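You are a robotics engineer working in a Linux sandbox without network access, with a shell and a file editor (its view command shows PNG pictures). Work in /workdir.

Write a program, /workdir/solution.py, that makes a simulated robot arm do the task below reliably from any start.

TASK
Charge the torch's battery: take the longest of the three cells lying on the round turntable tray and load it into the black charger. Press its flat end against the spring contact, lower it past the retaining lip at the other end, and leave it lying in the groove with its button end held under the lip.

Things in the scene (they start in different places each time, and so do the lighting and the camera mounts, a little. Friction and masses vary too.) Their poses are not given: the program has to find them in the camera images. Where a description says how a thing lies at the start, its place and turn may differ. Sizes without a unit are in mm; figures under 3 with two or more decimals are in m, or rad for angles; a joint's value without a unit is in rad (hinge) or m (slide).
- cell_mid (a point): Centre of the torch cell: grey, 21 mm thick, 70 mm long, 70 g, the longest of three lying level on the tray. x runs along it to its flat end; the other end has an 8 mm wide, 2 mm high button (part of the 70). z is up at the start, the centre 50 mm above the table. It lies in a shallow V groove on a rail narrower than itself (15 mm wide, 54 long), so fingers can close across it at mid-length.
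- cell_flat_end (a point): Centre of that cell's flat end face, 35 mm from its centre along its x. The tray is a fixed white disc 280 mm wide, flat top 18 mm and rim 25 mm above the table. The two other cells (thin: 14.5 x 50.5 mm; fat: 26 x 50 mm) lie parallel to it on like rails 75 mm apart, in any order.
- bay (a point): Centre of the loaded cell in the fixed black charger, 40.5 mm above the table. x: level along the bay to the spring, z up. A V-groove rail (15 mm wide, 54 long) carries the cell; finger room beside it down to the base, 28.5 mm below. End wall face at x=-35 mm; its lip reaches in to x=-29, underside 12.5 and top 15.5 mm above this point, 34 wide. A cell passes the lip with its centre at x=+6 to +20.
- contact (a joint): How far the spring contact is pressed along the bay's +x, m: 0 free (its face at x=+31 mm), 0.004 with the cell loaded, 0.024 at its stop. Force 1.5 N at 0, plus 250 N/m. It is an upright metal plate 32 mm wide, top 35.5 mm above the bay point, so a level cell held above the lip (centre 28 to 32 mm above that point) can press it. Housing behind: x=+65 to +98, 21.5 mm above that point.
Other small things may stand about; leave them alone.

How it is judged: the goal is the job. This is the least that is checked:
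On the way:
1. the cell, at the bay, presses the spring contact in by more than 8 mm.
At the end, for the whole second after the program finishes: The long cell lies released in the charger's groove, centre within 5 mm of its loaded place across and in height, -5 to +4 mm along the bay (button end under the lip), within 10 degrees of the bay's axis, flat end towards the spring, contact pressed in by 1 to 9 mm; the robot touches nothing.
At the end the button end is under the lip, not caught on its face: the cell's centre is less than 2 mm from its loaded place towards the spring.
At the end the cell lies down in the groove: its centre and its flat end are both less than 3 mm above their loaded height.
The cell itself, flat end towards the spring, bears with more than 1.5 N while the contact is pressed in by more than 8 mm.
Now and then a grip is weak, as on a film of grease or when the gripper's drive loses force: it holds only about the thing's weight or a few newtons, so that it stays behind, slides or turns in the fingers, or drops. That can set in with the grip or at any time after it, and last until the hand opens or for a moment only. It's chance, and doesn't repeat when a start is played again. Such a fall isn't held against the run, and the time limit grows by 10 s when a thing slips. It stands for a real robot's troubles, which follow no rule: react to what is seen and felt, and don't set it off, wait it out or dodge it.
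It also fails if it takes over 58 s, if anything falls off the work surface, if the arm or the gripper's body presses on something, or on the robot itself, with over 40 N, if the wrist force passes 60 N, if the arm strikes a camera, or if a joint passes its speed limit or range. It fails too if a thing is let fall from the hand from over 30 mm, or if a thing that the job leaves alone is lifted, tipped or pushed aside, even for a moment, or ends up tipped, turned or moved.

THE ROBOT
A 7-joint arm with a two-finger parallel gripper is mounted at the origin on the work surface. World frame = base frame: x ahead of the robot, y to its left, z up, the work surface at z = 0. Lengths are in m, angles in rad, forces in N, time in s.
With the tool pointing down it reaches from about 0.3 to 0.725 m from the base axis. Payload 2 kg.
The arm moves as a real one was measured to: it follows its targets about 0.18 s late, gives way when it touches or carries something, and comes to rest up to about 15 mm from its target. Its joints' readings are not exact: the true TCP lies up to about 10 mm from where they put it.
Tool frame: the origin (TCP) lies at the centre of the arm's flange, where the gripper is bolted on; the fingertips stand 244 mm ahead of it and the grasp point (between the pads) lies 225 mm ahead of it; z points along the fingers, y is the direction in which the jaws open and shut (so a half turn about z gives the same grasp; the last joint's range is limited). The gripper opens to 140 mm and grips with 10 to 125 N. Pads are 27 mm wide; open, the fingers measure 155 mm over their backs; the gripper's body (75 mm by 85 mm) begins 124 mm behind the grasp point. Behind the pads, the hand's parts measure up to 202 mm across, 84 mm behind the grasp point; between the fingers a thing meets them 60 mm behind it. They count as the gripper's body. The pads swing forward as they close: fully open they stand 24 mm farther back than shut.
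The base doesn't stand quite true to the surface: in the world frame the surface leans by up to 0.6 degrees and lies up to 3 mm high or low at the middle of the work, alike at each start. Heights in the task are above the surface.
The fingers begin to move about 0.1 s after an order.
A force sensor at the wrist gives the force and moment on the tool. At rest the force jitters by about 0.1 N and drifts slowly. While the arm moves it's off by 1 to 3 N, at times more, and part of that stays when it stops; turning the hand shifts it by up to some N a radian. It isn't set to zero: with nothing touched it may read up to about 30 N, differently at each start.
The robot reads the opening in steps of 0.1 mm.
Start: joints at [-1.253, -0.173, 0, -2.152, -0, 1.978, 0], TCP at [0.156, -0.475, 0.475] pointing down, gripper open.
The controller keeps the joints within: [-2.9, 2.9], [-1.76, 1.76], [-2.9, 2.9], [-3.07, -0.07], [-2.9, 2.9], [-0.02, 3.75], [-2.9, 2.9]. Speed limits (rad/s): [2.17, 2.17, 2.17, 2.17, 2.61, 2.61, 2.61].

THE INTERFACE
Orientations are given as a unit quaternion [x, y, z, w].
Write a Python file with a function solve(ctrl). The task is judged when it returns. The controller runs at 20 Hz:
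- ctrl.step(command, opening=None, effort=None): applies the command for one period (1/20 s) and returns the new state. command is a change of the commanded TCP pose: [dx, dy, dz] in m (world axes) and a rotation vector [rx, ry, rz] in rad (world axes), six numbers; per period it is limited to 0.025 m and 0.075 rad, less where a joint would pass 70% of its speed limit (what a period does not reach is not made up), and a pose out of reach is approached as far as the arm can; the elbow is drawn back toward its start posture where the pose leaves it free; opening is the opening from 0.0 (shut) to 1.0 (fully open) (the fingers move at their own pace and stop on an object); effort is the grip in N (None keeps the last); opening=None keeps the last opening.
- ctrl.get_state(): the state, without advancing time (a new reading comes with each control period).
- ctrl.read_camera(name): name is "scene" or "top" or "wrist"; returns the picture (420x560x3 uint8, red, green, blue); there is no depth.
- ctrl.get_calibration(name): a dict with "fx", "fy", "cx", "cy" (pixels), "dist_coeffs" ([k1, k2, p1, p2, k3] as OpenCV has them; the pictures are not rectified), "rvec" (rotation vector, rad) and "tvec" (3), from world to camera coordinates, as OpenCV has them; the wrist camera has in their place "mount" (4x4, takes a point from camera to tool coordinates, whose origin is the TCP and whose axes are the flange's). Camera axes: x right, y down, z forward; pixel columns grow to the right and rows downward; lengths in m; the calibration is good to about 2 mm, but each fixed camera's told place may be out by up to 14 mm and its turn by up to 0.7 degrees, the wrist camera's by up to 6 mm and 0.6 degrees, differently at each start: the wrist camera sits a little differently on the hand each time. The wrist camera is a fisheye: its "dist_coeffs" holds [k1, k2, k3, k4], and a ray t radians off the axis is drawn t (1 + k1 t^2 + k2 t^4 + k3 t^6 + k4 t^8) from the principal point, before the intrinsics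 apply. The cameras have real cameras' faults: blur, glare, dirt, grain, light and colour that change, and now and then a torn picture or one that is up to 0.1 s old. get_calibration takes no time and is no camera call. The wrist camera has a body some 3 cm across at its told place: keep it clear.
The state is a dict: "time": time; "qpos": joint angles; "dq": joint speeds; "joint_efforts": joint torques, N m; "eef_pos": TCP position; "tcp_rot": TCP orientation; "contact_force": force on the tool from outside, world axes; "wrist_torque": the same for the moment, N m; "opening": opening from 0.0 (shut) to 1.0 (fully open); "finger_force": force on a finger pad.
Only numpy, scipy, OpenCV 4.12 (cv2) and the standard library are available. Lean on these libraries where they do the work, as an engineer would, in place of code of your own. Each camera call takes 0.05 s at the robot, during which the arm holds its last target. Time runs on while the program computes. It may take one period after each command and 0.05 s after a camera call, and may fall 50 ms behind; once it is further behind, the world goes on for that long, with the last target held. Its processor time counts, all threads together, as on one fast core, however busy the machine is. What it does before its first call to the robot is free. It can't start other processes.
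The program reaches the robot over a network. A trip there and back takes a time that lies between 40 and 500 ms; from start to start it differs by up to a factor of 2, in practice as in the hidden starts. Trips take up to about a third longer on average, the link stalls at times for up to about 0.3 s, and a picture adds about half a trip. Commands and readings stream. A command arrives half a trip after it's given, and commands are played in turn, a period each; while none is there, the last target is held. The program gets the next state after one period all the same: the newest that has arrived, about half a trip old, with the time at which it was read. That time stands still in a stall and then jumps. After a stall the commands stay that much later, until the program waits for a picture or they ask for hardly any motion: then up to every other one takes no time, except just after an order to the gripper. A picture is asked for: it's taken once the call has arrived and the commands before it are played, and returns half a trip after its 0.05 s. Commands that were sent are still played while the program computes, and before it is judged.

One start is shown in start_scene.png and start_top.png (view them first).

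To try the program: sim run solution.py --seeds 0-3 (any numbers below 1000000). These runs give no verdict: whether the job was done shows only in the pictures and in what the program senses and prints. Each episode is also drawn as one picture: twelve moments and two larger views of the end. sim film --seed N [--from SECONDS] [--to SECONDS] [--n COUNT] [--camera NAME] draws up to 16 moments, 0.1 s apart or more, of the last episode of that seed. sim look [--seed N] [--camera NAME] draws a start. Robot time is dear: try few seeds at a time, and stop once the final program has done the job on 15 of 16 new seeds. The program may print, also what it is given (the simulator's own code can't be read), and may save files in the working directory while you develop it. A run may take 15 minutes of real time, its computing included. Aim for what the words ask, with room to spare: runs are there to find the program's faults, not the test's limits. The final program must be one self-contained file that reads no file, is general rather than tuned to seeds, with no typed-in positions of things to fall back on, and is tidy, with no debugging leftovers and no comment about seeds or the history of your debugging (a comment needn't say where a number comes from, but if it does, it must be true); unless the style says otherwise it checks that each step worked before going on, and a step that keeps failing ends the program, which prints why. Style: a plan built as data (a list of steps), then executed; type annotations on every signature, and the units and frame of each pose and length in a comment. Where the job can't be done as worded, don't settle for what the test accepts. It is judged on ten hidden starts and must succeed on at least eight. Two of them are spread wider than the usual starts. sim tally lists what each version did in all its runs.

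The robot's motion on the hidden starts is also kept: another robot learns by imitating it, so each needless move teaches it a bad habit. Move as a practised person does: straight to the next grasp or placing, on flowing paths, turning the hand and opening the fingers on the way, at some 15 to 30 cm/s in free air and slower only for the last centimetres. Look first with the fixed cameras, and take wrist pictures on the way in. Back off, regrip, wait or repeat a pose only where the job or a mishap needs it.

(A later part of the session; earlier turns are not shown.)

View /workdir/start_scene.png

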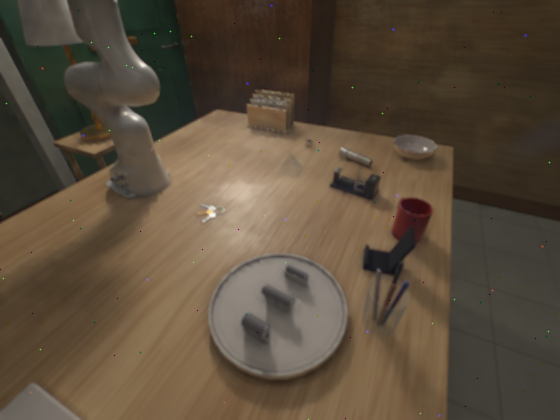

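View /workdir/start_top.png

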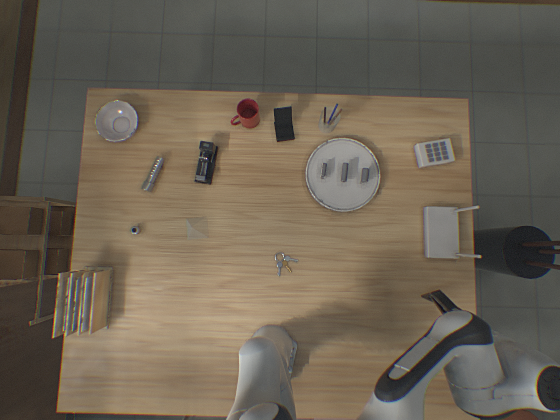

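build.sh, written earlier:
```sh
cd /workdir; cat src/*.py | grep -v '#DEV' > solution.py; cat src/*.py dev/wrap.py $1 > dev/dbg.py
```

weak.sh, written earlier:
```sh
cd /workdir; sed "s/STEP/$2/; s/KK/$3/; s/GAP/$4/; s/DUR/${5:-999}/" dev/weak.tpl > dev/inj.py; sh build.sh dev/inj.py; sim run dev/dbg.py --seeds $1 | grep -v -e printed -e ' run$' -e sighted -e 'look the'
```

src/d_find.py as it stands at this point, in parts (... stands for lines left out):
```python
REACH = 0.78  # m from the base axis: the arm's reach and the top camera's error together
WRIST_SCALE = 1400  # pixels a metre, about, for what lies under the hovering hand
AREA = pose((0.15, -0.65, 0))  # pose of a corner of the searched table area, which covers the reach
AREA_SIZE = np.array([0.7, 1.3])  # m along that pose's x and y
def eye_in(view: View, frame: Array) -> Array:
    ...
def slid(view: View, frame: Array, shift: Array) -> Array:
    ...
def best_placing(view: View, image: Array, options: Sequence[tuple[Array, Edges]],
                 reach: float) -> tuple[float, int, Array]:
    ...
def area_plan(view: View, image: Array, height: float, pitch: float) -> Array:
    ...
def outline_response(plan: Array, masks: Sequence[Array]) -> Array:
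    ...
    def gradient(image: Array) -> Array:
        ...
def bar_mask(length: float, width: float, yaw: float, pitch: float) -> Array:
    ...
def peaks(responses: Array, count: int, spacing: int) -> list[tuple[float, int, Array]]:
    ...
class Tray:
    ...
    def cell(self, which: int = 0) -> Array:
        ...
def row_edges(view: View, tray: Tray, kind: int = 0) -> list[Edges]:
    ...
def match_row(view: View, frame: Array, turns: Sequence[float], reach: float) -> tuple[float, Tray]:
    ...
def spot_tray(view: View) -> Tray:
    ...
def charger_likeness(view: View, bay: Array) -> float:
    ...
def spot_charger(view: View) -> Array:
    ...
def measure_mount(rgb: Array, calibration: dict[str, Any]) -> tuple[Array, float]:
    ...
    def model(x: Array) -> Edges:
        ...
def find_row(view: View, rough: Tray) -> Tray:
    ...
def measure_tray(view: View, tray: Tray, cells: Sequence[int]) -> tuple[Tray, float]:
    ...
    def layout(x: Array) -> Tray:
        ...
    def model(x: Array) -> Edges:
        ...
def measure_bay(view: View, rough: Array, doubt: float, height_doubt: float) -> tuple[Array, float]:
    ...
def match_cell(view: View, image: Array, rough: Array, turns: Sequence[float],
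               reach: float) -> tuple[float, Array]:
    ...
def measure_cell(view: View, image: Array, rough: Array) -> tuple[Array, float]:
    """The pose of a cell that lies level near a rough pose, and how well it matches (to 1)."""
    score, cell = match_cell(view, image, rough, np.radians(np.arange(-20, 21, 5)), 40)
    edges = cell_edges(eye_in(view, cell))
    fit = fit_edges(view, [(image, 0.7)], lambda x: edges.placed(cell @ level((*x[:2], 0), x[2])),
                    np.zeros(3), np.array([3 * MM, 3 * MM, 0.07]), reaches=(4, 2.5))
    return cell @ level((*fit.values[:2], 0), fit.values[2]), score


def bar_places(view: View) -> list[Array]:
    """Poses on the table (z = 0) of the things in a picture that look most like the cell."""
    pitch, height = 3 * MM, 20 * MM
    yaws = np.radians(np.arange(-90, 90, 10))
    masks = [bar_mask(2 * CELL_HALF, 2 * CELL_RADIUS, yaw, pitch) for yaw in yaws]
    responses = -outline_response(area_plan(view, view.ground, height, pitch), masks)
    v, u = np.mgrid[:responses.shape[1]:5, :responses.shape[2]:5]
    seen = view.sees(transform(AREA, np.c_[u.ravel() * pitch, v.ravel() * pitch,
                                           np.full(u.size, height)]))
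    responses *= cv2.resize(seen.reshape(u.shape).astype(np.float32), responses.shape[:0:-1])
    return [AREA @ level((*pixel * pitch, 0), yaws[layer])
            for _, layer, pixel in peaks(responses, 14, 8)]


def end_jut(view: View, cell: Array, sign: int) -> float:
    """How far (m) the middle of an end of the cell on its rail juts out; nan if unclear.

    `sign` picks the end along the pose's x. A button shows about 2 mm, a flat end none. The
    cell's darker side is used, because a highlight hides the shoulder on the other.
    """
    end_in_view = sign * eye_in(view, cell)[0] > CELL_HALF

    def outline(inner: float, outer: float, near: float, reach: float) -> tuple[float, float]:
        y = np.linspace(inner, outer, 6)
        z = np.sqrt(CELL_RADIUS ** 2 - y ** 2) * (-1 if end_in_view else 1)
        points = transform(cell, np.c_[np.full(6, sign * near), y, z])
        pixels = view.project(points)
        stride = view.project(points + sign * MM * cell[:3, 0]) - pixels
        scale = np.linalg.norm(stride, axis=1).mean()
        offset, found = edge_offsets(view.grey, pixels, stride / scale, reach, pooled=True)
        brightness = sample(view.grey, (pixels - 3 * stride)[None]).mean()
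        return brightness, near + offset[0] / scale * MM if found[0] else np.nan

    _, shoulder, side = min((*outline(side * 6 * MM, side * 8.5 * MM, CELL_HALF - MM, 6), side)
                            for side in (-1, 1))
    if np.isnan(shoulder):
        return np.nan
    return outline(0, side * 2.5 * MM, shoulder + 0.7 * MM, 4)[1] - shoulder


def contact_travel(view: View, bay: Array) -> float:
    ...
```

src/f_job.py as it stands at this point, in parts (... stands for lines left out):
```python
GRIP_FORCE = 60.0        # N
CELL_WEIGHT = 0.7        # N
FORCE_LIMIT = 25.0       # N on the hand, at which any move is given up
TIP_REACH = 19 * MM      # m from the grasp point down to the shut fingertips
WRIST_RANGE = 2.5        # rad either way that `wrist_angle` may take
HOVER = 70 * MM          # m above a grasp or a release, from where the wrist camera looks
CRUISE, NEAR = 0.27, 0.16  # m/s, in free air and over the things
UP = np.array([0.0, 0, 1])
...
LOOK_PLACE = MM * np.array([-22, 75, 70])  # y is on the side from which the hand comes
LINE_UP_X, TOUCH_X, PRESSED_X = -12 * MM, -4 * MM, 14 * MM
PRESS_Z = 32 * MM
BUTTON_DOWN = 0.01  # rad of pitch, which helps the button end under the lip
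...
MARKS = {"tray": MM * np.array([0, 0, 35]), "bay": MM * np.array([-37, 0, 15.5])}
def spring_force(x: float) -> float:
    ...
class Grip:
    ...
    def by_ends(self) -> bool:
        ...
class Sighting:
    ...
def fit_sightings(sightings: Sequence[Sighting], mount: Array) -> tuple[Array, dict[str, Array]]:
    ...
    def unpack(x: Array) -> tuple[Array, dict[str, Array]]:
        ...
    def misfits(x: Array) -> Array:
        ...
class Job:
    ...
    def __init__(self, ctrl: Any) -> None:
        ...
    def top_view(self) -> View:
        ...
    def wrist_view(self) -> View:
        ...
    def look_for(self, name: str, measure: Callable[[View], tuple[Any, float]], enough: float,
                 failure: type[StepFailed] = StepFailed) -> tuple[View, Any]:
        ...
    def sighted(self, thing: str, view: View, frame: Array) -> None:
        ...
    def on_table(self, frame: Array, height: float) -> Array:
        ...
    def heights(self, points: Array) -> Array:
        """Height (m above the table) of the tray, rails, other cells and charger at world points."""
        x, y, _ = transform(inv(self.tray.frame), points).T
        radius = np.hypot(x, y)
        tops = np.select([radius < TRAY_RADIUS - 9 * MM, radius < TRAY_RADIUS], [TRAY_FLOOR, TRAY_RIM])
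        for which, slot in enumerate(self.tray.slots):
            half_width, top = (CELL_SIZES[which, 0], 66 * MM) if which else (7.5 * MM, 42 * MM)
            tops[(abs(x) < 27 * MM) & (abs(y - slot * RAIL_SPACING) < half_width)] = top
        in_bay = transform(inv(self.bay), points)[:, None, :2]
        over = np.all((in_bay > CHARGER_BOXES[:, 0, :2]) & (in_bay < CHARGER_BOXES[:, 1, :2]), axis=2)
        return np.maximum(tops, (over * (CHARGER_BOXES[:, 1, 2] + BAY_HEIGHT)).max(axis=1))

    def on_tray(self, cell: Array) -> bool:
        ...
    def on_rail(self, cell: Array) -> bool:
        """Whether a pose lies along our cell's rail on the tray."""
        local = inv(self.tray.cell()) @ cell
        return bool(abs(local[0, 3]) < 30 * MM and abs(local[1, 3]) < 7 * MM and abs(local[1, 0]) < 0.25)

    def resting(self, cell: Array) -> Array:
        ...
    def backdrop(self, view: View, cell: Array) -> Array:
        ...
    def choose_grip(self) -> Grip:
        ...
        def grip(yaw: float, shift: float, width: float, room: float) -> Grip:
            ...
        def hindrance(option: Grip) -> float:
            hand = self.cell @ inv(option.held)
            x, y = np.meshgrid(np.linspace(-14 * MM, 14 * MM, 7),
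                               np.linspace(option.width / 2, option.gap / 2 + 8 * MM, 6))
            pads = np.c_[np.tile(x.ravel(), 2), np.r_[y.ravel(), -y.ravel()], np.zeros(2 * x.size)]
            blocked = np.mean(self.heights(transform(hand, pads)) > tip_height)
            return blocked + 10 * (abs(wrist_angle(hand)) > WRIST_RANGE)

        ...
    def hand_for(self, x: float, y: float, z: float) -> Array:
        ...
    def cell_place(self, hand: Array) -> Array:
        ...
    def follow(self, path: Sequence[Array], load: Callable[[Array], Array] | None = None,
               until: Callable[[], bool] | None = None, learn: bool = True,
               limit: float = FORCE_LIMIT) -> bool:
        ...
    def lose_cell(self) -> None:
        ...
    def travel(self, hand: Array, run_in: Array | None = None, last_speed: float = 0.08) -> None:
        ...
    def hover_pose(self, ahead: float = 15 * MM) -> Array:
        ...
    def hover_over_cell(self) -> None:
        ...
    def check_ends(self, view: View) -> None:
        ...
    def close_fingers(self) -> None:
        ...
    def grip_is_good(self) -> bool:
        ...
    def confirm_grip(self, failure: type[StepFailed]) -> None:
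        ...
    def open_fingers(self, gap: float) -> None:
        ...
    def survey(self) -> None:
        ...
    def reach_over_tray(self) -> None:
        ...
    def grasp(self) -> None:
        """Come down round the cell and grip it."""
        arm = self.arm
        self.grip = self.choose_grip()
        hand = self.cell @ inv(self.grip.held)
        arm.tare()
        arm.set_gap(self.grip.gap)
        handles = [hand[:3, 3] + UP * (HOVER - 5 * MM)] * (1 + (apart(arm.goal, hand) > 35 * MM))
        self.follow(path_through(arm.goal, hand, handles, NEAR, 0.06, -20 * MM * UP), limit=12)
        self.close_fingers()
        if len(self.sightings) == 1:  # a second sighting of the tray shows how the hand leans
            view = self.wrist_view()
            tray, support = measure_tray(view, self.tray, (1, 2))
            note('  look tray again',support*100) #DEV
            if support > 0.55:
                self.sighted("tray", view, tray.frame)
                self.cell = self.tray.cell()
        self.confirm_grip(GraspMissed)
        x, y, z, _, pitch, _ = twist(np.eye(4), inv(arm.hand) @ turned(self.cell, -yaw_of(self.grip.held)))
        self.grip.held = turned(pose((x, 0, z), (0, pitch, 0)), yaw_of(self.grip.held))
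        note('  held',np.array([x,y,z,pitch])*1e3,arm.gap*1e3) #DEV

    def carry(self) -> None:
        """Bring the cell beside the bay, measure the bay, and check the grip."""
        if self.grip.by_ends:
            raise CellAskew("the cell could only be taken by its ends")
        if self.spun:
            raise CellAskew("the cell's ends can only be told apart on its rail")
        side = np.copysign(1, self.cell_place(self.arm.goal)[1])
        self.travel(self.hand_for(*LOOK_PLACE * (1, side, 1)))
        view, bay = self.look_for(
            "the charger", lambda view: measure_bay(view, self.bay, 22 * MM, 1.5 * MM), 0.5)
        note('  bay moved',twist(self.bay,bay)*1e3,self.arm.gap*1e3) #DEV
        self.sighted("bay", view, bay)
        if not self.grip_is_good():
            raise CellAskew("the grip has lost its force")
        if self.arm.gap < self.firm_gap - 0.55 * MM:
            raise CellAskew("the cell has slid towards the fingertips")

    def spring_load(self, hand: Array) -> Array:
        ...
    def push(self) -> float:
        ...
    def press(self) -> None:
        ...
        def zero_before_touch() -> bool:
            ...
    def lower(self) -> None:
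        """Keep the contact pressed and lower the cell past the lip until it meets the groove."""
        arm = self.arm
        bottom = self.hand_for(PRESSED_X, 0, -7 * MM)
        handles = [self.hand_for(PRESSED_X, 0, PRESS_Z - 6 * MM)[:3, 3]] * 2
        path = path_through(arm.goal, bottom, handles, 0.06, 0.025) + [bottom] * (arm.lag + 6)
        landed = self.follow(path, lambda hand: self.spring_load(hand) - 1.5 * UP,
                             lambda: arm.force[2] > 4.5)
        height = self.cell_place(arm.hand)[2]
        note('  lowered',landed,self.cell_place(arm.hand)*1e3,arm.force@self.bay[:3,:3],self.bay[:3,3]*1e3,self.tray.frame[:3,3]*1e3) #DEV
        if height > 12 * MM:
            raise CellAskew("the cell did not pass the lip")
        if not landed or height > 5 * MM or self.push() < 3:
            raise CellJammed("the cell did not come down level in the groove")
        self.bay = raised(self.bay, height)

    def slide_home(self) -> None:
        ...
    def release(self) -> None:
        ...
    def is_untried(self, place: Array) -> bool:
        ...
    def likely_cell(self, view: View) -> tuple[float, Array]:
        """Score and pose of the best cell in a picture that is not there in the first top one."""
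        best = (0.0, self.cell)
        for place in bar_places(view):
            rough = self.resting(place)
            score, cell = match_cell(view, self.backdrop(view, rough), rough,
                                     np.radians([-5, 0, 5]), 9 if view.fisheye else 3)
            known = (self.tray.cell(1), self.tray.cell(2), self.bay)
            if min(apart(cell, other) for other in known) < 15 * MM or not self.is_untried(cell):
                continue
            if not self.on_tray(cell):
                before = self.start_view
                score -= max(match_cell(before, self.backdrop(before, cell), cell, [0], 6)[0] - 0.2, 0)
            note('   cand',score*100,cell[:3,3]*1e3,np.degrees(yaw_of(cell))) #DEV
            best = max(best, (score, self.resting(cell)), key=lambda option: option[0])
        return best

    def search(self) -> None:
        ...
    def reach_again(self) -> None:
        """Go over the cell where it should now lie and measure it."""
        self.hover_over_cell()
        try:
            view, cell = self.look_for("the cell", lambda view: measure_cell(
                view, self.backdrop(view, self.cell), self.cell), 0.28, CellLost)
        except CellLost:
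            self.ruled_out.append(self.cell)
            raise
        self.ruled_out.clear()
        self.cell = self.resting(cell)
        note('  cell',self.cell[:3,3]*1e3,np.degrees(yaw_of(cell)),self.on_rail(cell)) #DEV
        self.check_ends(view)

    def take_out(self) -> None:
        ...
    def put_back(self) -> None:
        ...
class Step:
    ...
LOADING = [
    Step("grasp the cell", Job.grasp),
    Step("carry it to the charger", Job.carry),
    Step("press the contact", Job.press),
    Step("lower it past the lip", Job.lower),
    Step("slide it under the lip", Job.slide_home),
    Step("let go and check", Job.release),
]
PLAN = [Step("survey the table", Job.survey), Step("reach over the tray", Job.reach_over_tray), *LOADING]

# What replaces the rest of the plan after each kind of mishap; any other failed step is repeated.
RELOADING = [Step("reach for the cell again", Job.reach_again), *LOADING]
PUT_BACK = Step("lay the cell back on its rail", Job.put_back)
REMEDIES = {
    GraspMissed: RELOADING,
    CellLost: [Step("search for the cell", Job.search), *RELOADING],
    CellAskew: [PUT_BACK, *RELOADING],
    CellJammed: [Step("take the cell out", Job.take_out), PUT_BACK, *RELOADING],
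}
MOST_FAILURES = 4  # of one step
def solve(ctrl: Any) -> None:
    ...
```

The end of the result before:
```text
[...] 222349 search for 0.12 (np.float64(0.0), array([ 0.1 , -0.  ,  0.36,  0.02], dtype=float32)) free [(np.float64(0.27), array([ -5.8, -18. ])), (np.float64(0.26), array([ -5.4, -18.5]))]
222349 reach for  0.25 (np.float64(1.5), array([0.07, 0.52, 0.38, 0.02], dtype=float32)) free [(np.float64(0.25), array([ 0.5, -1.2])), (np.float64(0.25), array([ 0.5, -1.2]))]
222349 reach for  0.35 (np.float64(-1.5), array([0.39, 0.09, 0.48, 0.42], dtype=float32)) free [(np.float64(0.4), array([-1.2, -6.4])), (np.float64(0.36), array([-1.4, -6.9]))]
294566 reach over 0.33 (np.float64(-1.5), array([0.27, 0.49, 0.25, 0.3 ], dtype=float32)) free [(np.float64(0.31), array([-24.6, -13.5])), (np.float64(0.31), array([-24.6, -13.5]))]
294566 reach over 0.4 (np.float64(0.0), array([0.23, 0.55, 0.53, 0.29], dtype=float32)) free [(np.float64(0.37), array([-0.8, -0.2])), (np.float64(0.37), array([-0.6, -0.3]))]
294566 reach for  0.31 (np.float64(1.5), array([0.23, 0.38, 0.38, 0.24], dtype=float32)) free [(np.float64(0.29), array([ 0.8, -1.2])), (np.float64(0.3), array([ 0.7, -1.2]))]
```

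```bash
cd /workdir; python3 - <<'E'
s=open('src/d_find.py').read()
s=s.replace('''def bar_places(''','''def measure_on_rail(view: View, rail: Array) -> tuple[Array, float]:
    """The pose of the cell along its rail's pose, and how well it matches (to 1).

    Both ends must show, because the empty rail's shadow can pass for the cell's sides.
    """
    edges = cell_edges(eye_in(view, rail))
    cuts = [SIDE_EDGES, 2 * SIDE_EDGES, 2 * SIDE_EDGES + END_EDGES]
    options = []
    for slide in MM * np.arange(-24, 24.1, 0.75):
        cell = rail @ pose((slide, 0, 0))
        pixels, normals = in_picture(view, edges.placed(cell))
        rises = contrast(view.grey, pixels[:, None], normals)
        scores = [part.mean() for part in np.split(rises, cuts)]
        options.append((np.mean(scores), 1.6 * min(scores[2:]), cell))
    overall, ends, cell = max(options, key=lambda option: option[0])
    return cell, float(min(overall, ends))


def bar_places(''')
s=s.replace("""    return outline(0, side * 2.5 * MM, shoulder + 0.7 * MM, 4)[1] - shoulder
""","""    jut = outline(0, side * 2.5 * MM, shoulder + 0.7 * MM, 4)[1] - shoulder
    return jut if -0.7 * MM < jut < 3.7 * MM else np.nan  # anything else is a shadow's edge
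""")
open('src/d_find.py','w').write(s)
s=open('src/f_job.py').read()
s=s.replace("abs(local[1, 3]) < 7 * MM","abs(local[1, 3]) < 10 * MM")
i=s.index("        try:\n            view, cell");j=s.index("        except CellLost")
s=s[:i]+'''
        def measure(view: View) -> tuple[Array, float]:
            if self.on_rail(self.cell):
                return measure_on_rail(view, self.cell)
            return measure_cell(view, self.backdrop(view, self.cell), self.cell)

        try:
            view, cell = self.look_for("the cell", measure, 0.23, CellLost)
'''+s[j:]
s=s.replace("""        best = (0.0, self.cell)
""","""        cell, score = measure_on_rail(view, self.tray.cell())
        if score > 0.25 and view.sees(cell[None, :3, 3])[0] and self.is_untried(cell):
            return 1.0, cell
        best = (0.0, self.cell)
""").replace("""            known = (self.tray.cell(1), self.tray.cell(2), self.bay)
""","""            known = (*map(self.tray.cell, range(3)), self.bay)
""").replace("min(apart(cell, other) for other in known) < 15 * MM","min(apart(cell, other) for other in known) < 12 * MM")
s=s.replace("""            half_width, top = (CELL_SIZES[which, 0], 66 * MM) if which else (7.5 * MM, 42 * MM)
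            tops[(abs(x) < 27 * MM)""","""            half_width, top = (CELL_SIZES[which, 0] + 3 * MM, 66 * MM) if which else (7.5 * MM, 42 * MM)
            tops[(abs(x) < 28 * MM)""").replace("""            blocked = np.mean(self.heights(transform(hand, pads)) > tip_height)
            return blocked + 10""","""            overlap = np.maximum(self.heights(transform(hand, pads)) - tip_height, 0).mean()
            return overlap + 10""")
s=s.replace("""arm.gap*1e3) #DEV

    def carry""","""arm.gap*1e3) #DEV
        for neighbour in map(self.tray.cell, (1, 2)):  # a fallen cell may lie under another's side
            x, y, _ = transform(inv(neighbour), self.cell[:3, 3])
            if abs(x) < 65 * MM and abs(y) < 30 * MM:
                aside = pose(np.copysign(12 * MM, y) * neighbour[:3, 1] + 2 * MM * UP) @ arm.goal
                self.follow(path_through(arm.goal, aside, [], 0.06, 0.06))

    def carry""")
s=s.replace("""        bottom = self.hand_for(PRESSED_X, 0, -7 * MM)
""","""        rubbing = 3.0  # N: the plate's upward drag, measured on the way down

        def has_landed() -> bool:
            nonlocal rubbing
            if 8 * MM < self.cell_place(arm.hand)[2] < 22 * MM:
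                rubbing = min(arm.force[2], 4)
            return arm.force[2] > rubbing + 3

        bottom = self.hand_for(PRESSED_X, 0, -9 * MM)
""").replace("""        landed = self.follow(path, lambda hand: self.spring_load(hand) - 1.5 * UP,
                             lambda: arm.force[2] > 4.5)
""","""        landed = self.follow(path, lambda hand: self.spring_load(hand) - 1.5 * UP, has_landed)
""").replace("note('  lowered',landed,","note('  lowered',landed,rubbing,")
open('src/f_job.py','w').write(s)
E
cat > dev/flip.py <<'E'
def flipit(j):
    j.cell=turned(j.cell,np.pi);j.hover_over_cell();j.sightings=j.sightings*2;j.grasp();j.put_back()
    j.follow(path_through(j.arm.goal,raised(j.tray.cell(),.1),[],.2,.1));j.tray.slides[0]=0;j.cell=j.tray.cell();print('  >> flipped',j.arm.state['time'])
PLAN[2:2]=[Step('flip',flipit),Step('reach over the tray',Job.reach_over_tray)];_named(PLAN[2]);_named(PLAN[3])
E
sh build.sh dev/flip.py; sim run dev/dbg.py --seeds 16 | grep -v -e printed -e ' run$' -e sighted; sh weak.sh 19 carry 0 20.92
```

```text
seed 16: ran (28.05 s, 0.49 s of it while the program computed)
  peaks (forces smoothed over 0.04 s; joint_speed as a share of its limit): {'wrist_N': 10.3, 'joint_speed': 0.43}
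      mount 100.0 4
      look the tray 83.5
      jut nan
      held [ 0.1  1.1 -2.6  0.8] 66.8
      put [ 0.2  0.4 -0.4 -0.2 -1.  -1.9] [-1.1 -0.   3.1]
      >> flipped 16.9417
      look the tray 81.4
      jut nan
      held [-0.3 -0.1 -6.6  0.7] 17.3
      look the charger 83.6
      bay moved [-1.8 -6.9  0.2  0.  -0.   0.5] 17.3
      pressed 81.7 [-1.4  1.6 -0.  -0.1  0.1 -9.3] [12.7 -1.5 32.6] [-5.5 -0.7  1.5]
      lowered True 2.4 [14.3  0.8 -0.8] [-6.5  0.7  5.5] [578.5 147.7  42.2] [ 545.9 -166.    -1. ]
      home True [ 1.3  1.  -0.3] [-3. -0. -1.] [-2.3  0.3  4.6]
      release [ 1.3  1.  -0.3]
      look the charger 84.7
      final 4.0 26.7
    The cell is loaded.
    /workdir/data/r_1799220468455.pkl
seed 16 drawn, picture: /workdir/pics/film_20_16.png
seed 19: ran (58.56 s, 0.96 s of it while the program computed)
  peaks (forces smoothed over 0.04 s; joint_speed as a share of its limit): {'wrist_N': 15.11, 'joint_speed': 0.45}
      mount 100.0 5
      jut 1.6
      look tray again 75.5
      held [-1.2 -0.8 -6.1 -2.3] 17.4
      >> weak
       true 20.9 0.8
       true 20.9 0.8
       true 20.9 0.8
       true 20.9 0.8
      bay moved [  3.2  -3.2   0.3  -0.3   0.5 -57.6] 17.3
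       true 20.9 0.8
       true 20.9 0.8
       true 20.9 0.7
      pressed 86.7 [-0.1  1.3  0.3  0.1 -0.2 17.1] [22.7 -0.2 35. ] [-2.4 -0.7  2.3]
       true 20.9 2.0
    Could not press the contact: the cell did not press the contact in.
       true 20.9 0.6
       true 20.9 0.6
       true 20.9 0.3
       true 20.9 0.3
       true 20.9 3.6
       true 21.0 7.7
      put [  5.2   6.2  41.4   5.2 -16.7  -1.9] [-0.2  0.9  3.6]
       true 21.0 10.2
    Could not reach for the cell again: the wrist camera does not show the cell.
       cand 5.8 [518.7 118.9  13.1] 0.0
       cand 36.1 [ 549.9 -201.    28.2] -20.0
       cand 9.9 [ 520.4 -331.4    9.2] -20.0
       cand 30.5 [ 549.  -284.    27.5] -20.0
       cand -8.5 [491.9 132.8  25.5] -85.0
       cand 4.3 [ 544.7 -338.7    9. ] -10.0
       cand -11.0 [540.5 119.9  13. ] 5.0
       cand 23.5 [ 613.  -115.3   28.6] -25.0
       cand 21.3 [632.9 -71.8  28.9] -25.0
       cand 8.6 [ 506.1 -326.7    9.5] -25.0
       cand 29.5 [ 596.  -107.9   28.8] -25.0
       cand 11.1 [ 599.6 -325.4    8.7] 10.0
       cand 14.5 [ 641.9 -311.6    8.6] 25.0
      cell [ 550.6 -203.1   28.2] -25.4 False
      held [ -8.5  -2.  -11.1   2.1] 65.9
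    Could not carry it to the charger: the cell could only be taken by its ends.
      put [ 0.7 -0.3  0.4 -2.   0.2  1.1] [-0.6  0.3  3.4]
      cell [ 546.8 -263.1   49.2] -20.4 True
      jut 0.2
      far jut 1.4
    Could not reach for the cell again: the cell lies the other way round.
      cell [ 548.9 -263.9   49.2] 159.6 True
      held [ 0.2  1.1 -3.4  0.1] 66.8
    Could not carry it to the charger: the cell could only be taken by its ends.
      put [ 0.8  0.1 -0.3 -1.2 -1.   5.2] [-0.8  1.2  3.7]
      cell [ 548.2 -263.6   49.2] -20.4 True
      jut 1.5
      held [-0.9  0.2 -6.8  1.6] 17.5
      bay moved [-0.1 -0.1  0.4  0.  -0.   0.3] 17.4
      pressed 87.6 [ 0.2  0.   0.3 -0.   0.  -5.1] [14.4 -1.9 32.3] [-5.2 -2.   0.5]
      lowered True 2.0 [14.4  0.3 -2. ] [-6.3 -1.6  5.4] [530.5 142.5  43.9] [ 5.734e+02 -1.924e+02 -4.000e-01]
      home True [ 2.   0.2 -0.1] [-3. -0. -1.] [-2.  -1.4  4.9]
      release [ 2.   0.2 -0.1]
      final 4.2 57.1
    The cell is loaded.
    /workdir/data/r_1799220575775.pkl
seed 19 drawn, picture: /workdir/pics/film_21_19.png
```

```bash
cd /workdir && sh build.sh && wc solution.py && cat solution.py | sed -n 1,520p
```

```bash
cd /workdir && sim tally; ls; ls pics | head -50
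```

```text
 1509  9634 74682 solution.py
"""Load the longest cell on the tray into the charger.

Conventions: lengths are in m, angles in rad, forces in N and times in s; `MM` marks the
drawings given in mm. A pose is a 4x4 matrix taking points from a thing's own frame to the
world (robot base) frame unless its comment names another. The frames are
  tool: at the flange, z along the fingers, y along the jaws' travel;
  hand: the tool frame moved out to the grasp point and turned over, so that z is up;
  cell: at the cell's centre, x towards its flat end;
  tray: on the table under the tray's centre, x along the cells;
  bay:  at the loaded cell's centre, x towards the spring, z up.
"""
from __future__ import annotations

from collections import Counter
from dataclasses import dataclass, field
from itertools import permutations
from typing import Any, Callable, Sequence

import cv2
import numpy as np
from numpy.linalg import inv
from scipy.interpolate import BPoly
from scipy.ndimage import uniform_filter1d
from scipy.optimize import least_squares
from scipy.spatial.transform import Rotation

cv2.setNumThreads(1)

Array = np.ndarray
MM = 1e-3
PERIOD = 0.05  # s, one control period


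class StepFailed(Exception):
    """A step's check did not pass; the message says why."""


class GraspMissed(StepFailed):
    """The hand is empty and has to come at the lying cell anew."""


class CellLost(StepFailed):
    """The hand is empty and the cell's place is unknown."""


class CellAskew(StepFailed):
    """The cell is in the hand, but not as it must be for loading."""


class CellJammed(StepFailed):
    """The cell is in the charger, but not loaded."""


# ---------------------------------------------------------------- poses

def pose(position: Sequence[float] = (0, 0, 0), turn: Sequence[float] = (0, 0, 0)) -> Array:
    """Pose from a position (m) and a rotation vector (rad), both in the parent frame."""
    out = np.eye(4)
    out[:3, :3] = cv2.Rodrigues(np.array(turn, float))[0]
    out[:3, 3] = position
    return out


def level(position: Sequence[float], yaw: float) -> Array:
    """Upright pose at a position (m), turned by `yaw` (rad) about the parent frame's z."""
    return pose(position, (0, 0, yaw))


def turned(frame: Array, yaw: float) -> Array:
    """A pose turned by `yaw` (rad) about its own z."""
    return frame @ level((0, 0, 0), yaw)


def raised(frame: Array, height: float) -> Array:
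    """A pose moved up by `height` (m)."""
    return pose((0, 0, height)) @ frame


def yaw_of(frame: Array) -> float:
    """Heading (rad) of a pose's x axis in its parent frame."""
    return float(np.arctan2(frame[1, 0], frame[0, 0]))


def bearing(frame: Array) -> float:
    """Direction (rad) in which a pose lies from the robot's base."""
    return float(np.arctan2(frame[1, 3], frame[0, 3]))


def wrist_angle(hand: Array) -> float:
    """How far (rad, -pi to pi) a hand pose's x is turned from pointing away from the base."""
    return (yaw_of(hand) - bearing(hand) + np.pi) % (2 * np.pi) - np.pi


def apart(first: Array, second: Array) -> float:
    """Level distance (m) between two poses."""
    return float(np.linalg.norm(first[:2, 3] - second[:2, 3]))


def transform(frame: Array, points: Array) -> Array:
    """Points (..., 3; m) taken from a pose's own frame to its parent frame."""
    return points @ frame[:3, :3].T + frame[:3, 3]


def twist(start: Array, end: Array) -> Array:
    """Shift (m) and rotation vector (rad) from one pose to another, in their parent's axes."""
    turn = Rotation.from_matrix(end[:3, :3] @ start[:3, :3].T).as_rotvec()
    return np.r_[end[:3, 3] - start[:3, 3], turn]


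def twisted(start: Array, change: Array) -> Array:
    """The pose that a `twist` leads to."""
    out = pose(start[:3, 3] + change[:3], change[3:])
    out[:3, :3] = out[:3, :3] @ start[:3, :3]
    return out


HAND_IN_TOOL = pose((0, 0, 0.225), (np.pi, 0, 0))  # pose in the tool frame


# ---------------------------------------------------------------- pictures and edge fitting

class View:
    """One picture with its camera's calibration and pose."""

    def __init__(self, rgb: Array, calibration: dict[str, Any], camera: Array) -> None:
        self.fisheye = "mount" in calibration
        self.matrix = np.array([[calibration["fx"], 0, calibration["cx"]],
                                [0, calibration["fy"], calibration["cy"]], [0, 0, 1]])
        self.distortion = np.asarray(calibration["dist_coeffs"], float)
        self.camera = camera  # pose
        self.blocks: list[tuple[Array, Array]] = []  # (pose, boxes in it) that stand in the way
        smooth = cv2.GaussianBlur(rgb.astype(np.float32), (0, 0), 0.8)
        self.grey = cv2.cvtColor(smooth, cv2.COLOR_RGB2GRAY)
        red, _, self.blue = cv2.split(smooth)
        self.warmth = 200 * red / (red + self.blue + 10)  # wood is warm, in light or shade
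        self.ground = np.maximum(2 * red - self.blue, 0)  # wood and tray both outshine a cell

    def project(self, points: Array) -> Array:
        """Pixels (N, 2) of world points (N, 3; m)."""
        rays = transform(inv(self.camera), points)[None]
        lens = cv2.fisheye if self.fisheye else cv2
        zero = np.zeros(3)
        return lens.projectPoints(rays, zero, zero, self.matrix, self.distortion)[0].reshape(-1, 2)

    def sees(self, points: Array) -> Array:
        """Which world points (N, 3; m) are in the picture and not behind the gripper."""
        pixels = self.project(points)
        seen = np.all((pixels > 4) & (pixels < np.array(self.grey.shape[::-1]) - 5), axis=1)
        for frame, boxes in self.blocks:
            back = inv(frame)
            hits = ray_hits(transform(back, self.camera[:3, 3]), transform(back, points), boxes)
            seen &= hits.min(axis=1) > 1
        return seen

    def plan(self, image: Array, plane: Array, pitch: float, size: tuple[int, int]) -> Array:
        """The image redrawn on a pose's xy plane: pixel (u, v) is at (u, v, 0) * pitch (m)."""
        to_camera = inv(self.camera) @ plane
        homography = np.c_[to_camera[:3, :2] * pitch, to_camera[:3, 3]]
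        lens = cv2.fisheye if self.fisheye else cv2
        maps = lens.initUndistortRectifyMap(self.matrix, self.distortion, inv(homography),
                                            np.eye(3), size, cv2.CV_32FC1)
        return cv2.remap(image, *maps, cv2.INTER_LINEAR, borderMode=cv2.BORDER_REPLICATE)


def ray_hits(eye: Array, points: Array, boxes: Array) -> Array:
    """Where each ray from the eye enters each box, as a share of the way to its point.

    `boxes` is (B, 2, 3): lowest and highest corners, in the points' frame. A miss gives inf.
    """
    shares = (boxes[None] - eye) / (points - eye + 1e-12)[:, None, None]
    enter, leave = shares.min(axis=2).max(axis=2), shares.max(axis=2).min(axis=2)
    return np.where((enter < leave) & (leave > 0), enter, np.inf)


@dataclass
class Edges:
    """Short pieces of outline. Seen in the picture, each has its darker side on its left."""
    points: Array  # (N, 3), m
    along: Array   # (N, 3), unit vectors
    kind: Array    # (N,); edges of one kind are displaced alike by blur and overexposure

    def __getitem__(self, keep: Array | slice) -> Edges:
        return Edges(self.points[keep], self.along[keep], self.kind[keep])

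    def placed(self, frame: Array) -> Edges:
        """The edges taken from a pose's own frame to its parent frame."""
        return Edges(transform(frame, self.points), self.along @ frame[:3, :3].T, self.kind)


def joined(parts: Sequence[Edges]) -> Edges:
    """Several sets of edges as one."""
    return Edges(*(np.concatenate([getattr(part, name) for part in parts])
                   for name in ("points", "along", "kind")))


def segment(start: Sequence[float], end: Sequence[float], count: int, kind: int = 0) -> Edges:
    """Edges spread evenly over a straight line between two points (m)."""
    run = np.subtract(end, start)
    points = start + (np.arange(count)[:, None] + 0.5) / count * run
    return Edges(points, np.tile(run / np.linalg.norm(run), (count, 1)), np.full(count, kind))


def in_picture(view: View, edges: Edges) -> tuple[Array, Array]:
    """Pixels of world edges, and unit normals there that point to the brighter side."""
    both = view.project(np.vstack([edges.points, edges.points + MM * edges.along]))
    pixels, ahead = np.split(both, 2)
    normals = (ahead - pixels)[:, ::-1] * (-1, 1)
    return pixels, normals / (np.linalg.norm(normals, axis=1, keepdims=True) + 1e-9)


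def sample(image: Array, pixels: Array) -> Array:
    """An image's values at (N, M, 2) pixels."""
    return cv2.remap(image, pixels.astype(np.float32), None, cv2.INTER_LINEAR,
                     borderMode=cv2.BORDER_REPLICATE)


def contrast(image: Array, pixels: Array, normals: Array) -> Array:
    """How clearly (-1 to 1) the image brightens along the normals at (N, M, 2) pixels."""
    dark, bright = (sample(image, pixels + side * 1.2 * normals[:, None]) for side in (-1, 1))
    return np.tanh(6 * (bright - dark) / (bright + dark + 20))


def best_shift(view: View, image: Array, edges: Edges, reach: float) -> tuple[float, Array]:
    """Score and size of the shift (pixels, up to `reach`) that best lays edges on an image."""
    pixels, normals = in_picture(view, edges)
    steps = np.linspace(-reach, reach, 2 * int(np.ceil(reach / 1.5)) + 1)
    shifts = np.stack(np.meshgrid(steps, steps), axis=-1).reshape(-1, 2)
    scores = contrast(image, pixels[:, None] + shifts, normals).mean(axis=0)
    return float(scores.max()), shifts[scores.argmax()]


def edge_offsets(image: Array, pixels: Array, normals: Array, reach: float,
                 pooled: bool = False) -> tuple[Array, Array]:
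    """Distance (pixels) along each normal to the steepest nearby rise, and whether one is there.

    With `pooled` the profiles are averaged first, and there is a single answer.
    """
    steps = np.arange(-reach - 1, reach + 1.01, 0.5)
    profile = sample(image, pixels[:, None] + steps[:, None] * normals[:, None])
    if pooled:
        profile = profile.mean(axis=0, keepdims=True)
    slope, steps = profile[:, 2:] - profile[:, :-2], steps[1:-1]
    peak = (slope[:, 1:-1] >= slope[:, :-2]) & (slope[:, 1:-1] > slope[:, 2:])
    merit = np.where(peak, slope[:, 1:-1] / (1 + (steps[1:-1] / reach) ** 2), 0)
    best, rows = merit.argmax(axis=1), np.arange(len(profile))
    before, top, after = (slope[rows, best + i] for i in range(3))
    fraction = 0.5 * (before - after) / np.minimum(before - 2 * top + after, -1e-6)
    found = merit[rows, best] > 0.6 + 0.012 * profile.mean(axis=1)
    return steps[best + 1] + 0.5 * np.clip(fraction, -1, 1), found


@dataclass
class Fit:
    """Outcome of `fit_edges`."""
    values: Array   # the model's parameters
    support: float  # share of the visible edges that were found where the model puts them


def fit_edges(view: View, kinds: Sequence[tuple[Array, float]], model: Callable[[Array], Edges],
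              guess: Array, spread: Array, shift: Array | float = 0.0,
              reaches: Sequence[float] = (6, 4, 2.5)) -> Fit:
    """Adjust a model's parameters until its world edges lie on those in the picture.

    `kinds` gives for each kind of edge the image to seek it in and how far (pixels) the dark
    side may seem swollen or shrunk. `spread` is how far each parameter may be expected to lie
    from its guess, and `shift` (pixels) is a rough displacement to start from.
    """
    size = len(guess)
    scale = np.r_[spread, [swelling for _, swelling in kinds]]
    state = np.zeros(len(scale))  # departures from the guess, in `scale`
    seen = view.sees(model(guess).points)
    if seen.sum() < 12:
        return Fit(guess, 0.0)
    kind = model(guess).kind[seen]

    def pixels_at(trial: Array, normals: Array) -> Array:
        change = trial * scale
        points = model(guess + change[:size]).points[seen]
        return view.project(points) + change[size:][kind, None] * normals

    for reach in reaches:
        normals = in_picture(view, model(guess + (state * scale)[:size])[seen])[1]
        pixels = pixels_at(state, normals)
        offsets, found = np.zeros(len(kind)), np.zeros(len(kind), bool)
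        for k in np.unique(kind):
            rows = kind == k
            offsets[rows], found[rows] = edge_offsets(kinds[k][0], pixels[rows] + shift,
                                                      normals[rows], reach)
        offsets += (normals * shift).sum(axis=1)
        shift = 0.0
        slopes = np.stack([((pixels_at(state + 0.01 * unit, normals) - pixels) * normals).sum(1)
                           for unit in np.eye(len(state))], axis=1) / 0.01
        wanted = offsets + slopes @ state
        # Neighbouring edges err together, so a pixel of misfit weighs little against the guess.
        design = np.vstack([slopes[found], 1.5 * np.eye(len(state))])
        target = np.r_[wanted[found], np.zeros(len(state))]
        weights = np.ones(len(target))
        for _ in range(8):
            state = np.linalg.lstsq(design * weights[:, None], target * weights, rcond=None)[0]
            misfit = wanted - slopes @ state
            weights[:found.sum()] = (1 + (misfit[found] / (0.25 * reach)) ** 2) ** -0.5
    return Fit(guess + (state * scale)[:size], float(np.mean(found & (abs(misfit) < 1.2))))


# ---------------------------------------------------------------- shapes of the things

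CELL_RADIUS, CELL_HALF, BUTTON = 10.5 * MM, 35 * MM, 2 * MM  # m
CELL_SIZES = MM * np.array([[10.5, 35], [7.25, 25.25], [13, 25]])  # radius, half length; ours first
RAIL_HEIGHT, RAIL_SPACING = 50 * MM, 75 * MM  # m: our cell's centre above the table; rail to rail
TRAY_RADIUS, TRAY_FLOOR, TRAY_RIM = 140 * MM, 18 * MM, 25 * MM  # m; the last two above the table
BAY_HEIGHT = 40.5 * MM  # m above the table
FULL_OPENING = 140 * MM  # m
SIDE_EDGES, END_EDGES = 16, 7  # pieces of outline on each side and each end of a cell

# Lowest and highest corners (m, bay frame) and whether the part is grey (1), black (0) or
# shiny (nan). Sizes that the task does not give were measured in wrist pictures.
CHARGER_BOXES = MM * np.array([
    [[-48, -31, -40.5], [100, 31, -28.5]],  # base
    [[-45, -17, 12.5], [-29, 17, 15.5]],    # lip
    [[-45, -17, -28.5], [-35, 17, 12.5]],   # end wall
    [[65, -23, -28.5], [98, 23, 21.5]],     # housing
    [[80.5, -10.5, 21.5], [91, 10.5, 21.6]],       # display
    [[31, -22, -28.5], [65, 22, 8]],        # spring and guides
    [[31, -16, 8], [36, 16, 35.5]],         # contact plate
    [[-27, -7.5, -28.5], [27, 7.5, -8]],    # rail
])
CHARGER_TONES = np.array([0, 1, 0, 0, 1, np.nan, np.nan, np.nan])
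TABLE_TONE = 1.0
CHARGER_SHADES = np.array([0, 1, 0, 0.2, 0.8, 0.3, 0.85, 0.7])  # usual brightness seen from above


def pad_edges() -> Edges:
    """Outline of the fully open pads as the wrist camera sees it (tool frame)."""
    left = [((13.5, 70, 190), (13.5, 70, 218), 10), ((11.5, 70, 220), (-11.5, 70, 220), 12),
            ((-13.5, 71.5, 220), (-13.5, 76, 220), 3), ((-13.5, 77.5, 217), (-13.5, 77.5, 170), 14)]
    mirror = np.array([1, -1, 1])
    lines = left + [(mirror * end, mirror * start, count) for start, end, count in left]
    return joined([segment(MM * np.array(a), MM * np.array(b), count) for a, b, count in lines])


def pad_retreat(gap: float) -> float:
    """How far (m) the pads stand behind their shut position when `gap` (m) apart."""
    return 24 * MM * (gap / FULL_OPENING) ** 2.4


def gripper_boxes(gap: float) -> Array:
    """Boxes (m, tool frame) that hold the fingers and their links when `gap` (m) apart."""
    y = gap / 2 / MM
    back = pad_retreat(gap) / MM
    side = MM * np.array([[[-15, y - 2, 160 - back], [15, y + 9, 247 - back]],
                          [[-17, y - 3, 140 - back], [17, y + 18, 190 - back]],
                          [[-19, y - 8, 125 - back], [17, y + 34, 165 - back]],
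                          [[-22, 0, 60], [22, y + 50, 130 - back]]])
    other = side * (1, -1, 1)
    return np.concatenate([side, np.stack([other.min(axis=1), other.max(axis=1)], axis=1)])


def cell_box() -> Array:
    """A box (m, cell frame) round the cell, with a margin for blur."""
    half = np.array([CELL_HALF + 3 * MM, CELL_RADIUS + 3 * MM, CELL_RADIUS])
    return np.array([[-half, half]])


def charger_edges(eye: Array, spacing: float = 2 * MM) -> Edges:
    """The charger's edges (bay frame) that part black from grey or from the table.

    `eye` is the camera's position (m, bay frame). Kind 0 is round the grey parts. The black
    outline has bevels that the light shifts, so its ends and either side are kinds 1, 2 and 3.
    """
    parts = []
    for (low, high), tone in zip(CHARGER_BOXES, CHARGER_TONES):
        if np.isnan(tone):
            continue
        ring = [(low[0], low[1]), (high[0], low[1]), (high[0], high[1]), (low[0], high[1])]
        for z in (low[2], high[2]):
            for a, b in zip(ring, ring[1:] + ring[:1]):
                count = int(np.hypot(*np.subtract(a, b)) / spacing * (1 + tone)) + 1
                parts.append(segment((*a, z), (*b, z), count, int(tone)))
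    edges = joined(parts)
    sight = edges.points - eye
    left = np.cross(edges.along, sight)
    left /= np.linalg.norm(left, axis=1, keepdims=True)

    def tone_beside(distance: float) -> Array:
        hits = ray_hits(eye, edges.points + distance * left, CHARGER_BOXES)
        return np.where(np.isinf(hits.min(axis=1)), TABLE_TONE, CHARGER_TONES[hits.argmin(axis=1)])

    rise = tone_beside(-0.1 * MM) - tone_beside(0.1 * MM)
    clear = tone_beside(-2 * MM) - tone_beside(2 * MM) == rise
    in_front = ray_hits(eye, edges.points, CHARGER_BOXES).min(axis=1) > 1 - 1e-4
    edges.along *= np.nan_to_num(rise)[:, None]
    side = np.where(abs(edges.along[:, 0]) > 0.5, 2 + (edges.points[:, 1] > 0), 1)
    edges.kind = np.where(edges.kind == 1, 0, side)
    return edges[(abs(rise) == 1) & clear & in_front]


def cell_edges(eye: Array, radius: float = CELL_RADIUS, half: float = CELL_HALF,
               kind: int = 0) -> Edges:
    """Outline (cell frame) of a dark cell seen from `eye` (m, cell frame), without its button.

    The long sides come first, then the button end's and the flat end's `END_EDGES` pieces.
    """
    distance = np.hypot(eye[1], eye[2])
    up = np.array([0, eye[1], eye[2]]) / distance
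    x, across = np.array([1.0, 0, 0]), np.array([0, up[2], -up[1]])
    lift = radius * radius / distance * up
    near, far = (BUTTON - half) * x, half * x
    parts = [segment(near + 2 * MM * x - radius * across + lift,
                     far - 2 * MM * x - radius * across + lift, SIDE_EDGES, kind),
             segment(far - 2 * MM * x + radius * across + lift,
                     near + 2 * MM * x + radius * across + lift, SIDE_EDGES, kind)]
    sine = np.linspace(-0.65, 0.65, END_EDGES)[:, None]
    for end, sign in ((near, -1), (far, 1)):
        bulge = -up if sign * (eye[0] - end[0]) > 0 else up
        points = end + radius * (sine * across + np.sqrt(1 - sine ** 2) * bulge)
        parts.append(Edges(points, np.tile(sign * across, (END_EDGES, 1)), np.full(END_EDGES, kind)))
    return joined(parts)


def rim_edges(count: int, kind: int = 0) -> Edges:
    """Outer edge of the tray's rim (tray frame), brighter inside."""
    angle = np.linspace(0, 2 * np.pi, count, endpoint=False)
    cos, sin, zero = np.cos(angle), np.sin(angle), np.zeros(count)
    return Edges(np.c_[TRAY_RADIUS * cos, TRAY_RADIUS * sin, zero + TRAY_RIM],
                 np.c_[sin, -cos, zero], np.full(count, kind))


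def rail_place(which: int, slot: int, slide: float = 0.0) -> Array:
    """Pose (tray frame) of cell `which` on rail `slot` (-1, 0, 1), slid along it by `slide` (m)."""
    sink = 1.15 * (CELL_RADIUS - CELL_SIZES[which, 0])  # a thinner cell lies lower in a V groove
    return pose((slide, slot * RAIL_SPACING, RAIL_HEIGHT - sink))


# ---------------------------------------------------------------- finding the things

REACH = 0.78  # m from the base axis: the arm's reach and the top camera's error together
WRIST_SCALE = 1400  # pixels a metre, about, for what lies under the hovering hand
AREA = pose((0.15, -0.65, 0))  # pose of a corner of the searched table area, which covers the reach
AREA_SIZE = np.array([0.7, 1.3])  # m along that pose's x and y


def eye_in(view: View, frame: Array) -> Array:
    """The camera's position (m) in a pose's own frame."""
    return transform(inv(frame), view.camera[:3, 3])


def slid(view: View, frame: Array, shift: Array) -> Array:
    """The pose moved level so that it is displaced in the picture by `shift` (pixels)."""
    pixels = view.project(frame[:3, 3] + MM * np.array([[0, 0, 0], [1, 0, 0], [0, 1, 0]]))
    move = np.linalg.solve((pixels[1:] - pixels[0]).T, shift) * MM
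    return pose((*move, 0)) @ frame


def best_placing(view: View, image: Array, options: Sequence[tuple[Array, Edges]],
                 reach: float) -> tuple[float, int, Array]:
    """Score, index and shifted pose of the best of some (pose, edges in its frame) options.

    Each may shift by `reach` pixels. Edges that are out of sight count as a weak match.
    """
    results = []
    for frame, edges in options:
        world = edges.placed(frame)
        seen = view.sees(world.points)
        score, shift = best_shift(view, image, world[seen], reach) if seen.any() else (0, (0, 0))
        results.append((score * np.sqrt(seen.mean()), shift))
    index = int(np.argmax([score for score, _ in results]))
    return results[index][0], index, slid(view, options[index][0], results[index][1])


def area_plan(view: View, image: Array, height: float, pitch: float) -> Array:
    """The searched area `height` (m) above the table, at `pitch` (m) a pixel."""
    size = tuple(int(count) for count in AREA_SIZE / pitch)
    return view.plan(image, AREA @ pose((0, 0, height)), pitch, size)


def outline_response(plan: Array, masks: Sequence[Array]) -> Array:
    """For each mask and pixel, how well (to 1) a bright thing of that shape fits the plan."""
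    def gradient(image: Array) -> Array:
        return np.dstack([cv2.Sobel(image, cv2.CV_32F, 1, 0), cv2.Sobel(image, cv2.CV_32F, 0, 1)])

    slope = gradient(np.log(plan + 10))
    slope /= np.linalg.norm(slope, axis=2, keepdims=True) + 0.5
    responses = []
    for mask in masks:
        kernel = gradient(mask)
        kernel /= np.linalg.norm(kernel, axis=2).sum()
        responses.append(sum(cv2.filter2D(slope[..., i], -1, kernel[..., i]) for i in (0, 1)))
    return np.array(responses)


def bar_mask(length: float, width: float, yaw: float, pitch: float) -> Array:
    """A rectangle (m) turned by `yaw` (rad), drawn at `pitch` (m) a pixel."""
    count = int(np.hypot(length, width) / 2 / pitch) + 3
    x, y = np.meshgrid(*2 * [np.arange(-count, count + 1, dtype=np.float32)])
    along, across = x * np.cos(yaw) + y * np.sin(yaw), y * np.cos(yaw) - x * np.sin(yaw)
    inside = np.minimum(length / 2 / pitch - abs(along), width / 2 / pitch - abs(across))
    return np.clip(inside + 0.5, 0, 1).astype(np.float32)


def peaks(responses: Array, count: int, spacing: int) -> list[tuple[float, int, Array]]:
    """Score, layer and pixel of the highest responses that are `spacing` pixels from each other."""
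    best, layer, found = responses.max(axis=0), responses.argmax(axis=0), []
    for _ in range(count):
        _, score, _, pixel = cv2.minMaxLoc(best)
        found.append((score, int(layer[pixel[::-1]]), np.array(pixel)))
        cv2.circle(best, pixel, spacing, -1, -1)
    return found


@dataclass
class Tray:
    """The tray and the cells on it."""
    frame: Array             # pose
    slots: tuple[int, ...]   # rail (-1, 0, 1 along the tray's y) of each of CELL_SIZES
    slides: Array = field(default_factory=lambda: np.zeros(3))  # m along the tray's x, each cell

    def cell(self, which: int = 0) -> Array:
        """Pose of one of the cells."""
        return self.frame @ rail_place(which, self.slots[which], self.slides[which])
```

```text
version 1, dev/probe0.py: 1 runs, on seeds 0; peak wrist force 0 N, highest fall 0 mm, largest shift of a thing to be left alone 0 mm
version 2, dev/survey.py: 1 runs, on seeds 0; peak wrist force 2 N, highest fall 0 mm, largest shift of a thing to be left alone 0 mm
version 3, dev/nominal.py: 3 runs, on seeds 1-3; peak wrist force 10 N, highest fall 0 mm, largest shift of a thing to be left alone 0 mm
version 4, dev/dbg.py: 4 runs, on seeds 4-7; peak wrist force 10 N, highest fall 0 mm, largest shift of a thing to be left alone 0 mm
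version 5, dev/dbg.py: 6 runs, on seeds 9,11,13,18,22,39; peak wrist force 2 N, highest fall 0 mm, largest shift of a thing to be left alone 0 mm
version 6, dev/dbg.py: 1 runs, on seeds 10; peak wrist force 11 N, highest fall 36 mm, largest shift of a thing to be left alone 2 mm
version 7, dev/dbg.py: 1 runs, on seeds 12; peak wrist force 8 N, highest fall 36 mm, largest shift of a thing to be left alone 0 mm
version 8, dev/dbg.py: 1 runs, on seeds 14; peak wrist force 11 N, highest fall 12 mm, largest shift of a thing to be left alone 0 mm
version 9, dev/dbg.py: 1 runs, on seeds 15; peak wrist force 11 N, highest fall 0 mm, largest shift of a thing to be left alone 0 mm
version 10, dev/dbg.py: 1 runs, on seeds 16; peak wrist force 10 N, highest fall 0 mm, largest shift of a thing to be left alone 0 mm
version 11, dev/dbg.py: 1 runs, on seeds 19; peak wrist force 15 N, highest fall 2 mm, largest shift of a thing to be left alone 1 mm
The program as it stands hasn't run.
build.sh
data
dev
drop.sh
looks
pics
solution.py
src
start_scene.png
start_top.png
weak.sh
film_10_9.png
film_11_11.png
film_12_13.png
film_13_18.png
film_14_22.png
film_15_39.png
film_16_10.png
film_17_12.png
film_18_14.png
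film_19_15.png
film_1_0.png
film_20_16.png
film_21_19.png
film_2_0.png
film_5_1.png
film_5_2.png
film_5_3.png
film_9_4.png
film_9_5.png
film_9_6.png
film_9_7.png
look_1.png
look_2.png
look_3.png
look_4.png
look_5.png
m.png
m0.png
m1.png
m2.png
p.png
part_0_14.png
part_1_14.png
r.png
s_b115.png
s_b140.png
s_b200.png
s_bfwd.png
s_bside.png
s_btilt.png
s_c100.png
s_c100b.png
s_c100c.png
s_c140.png
s_c200.png
```

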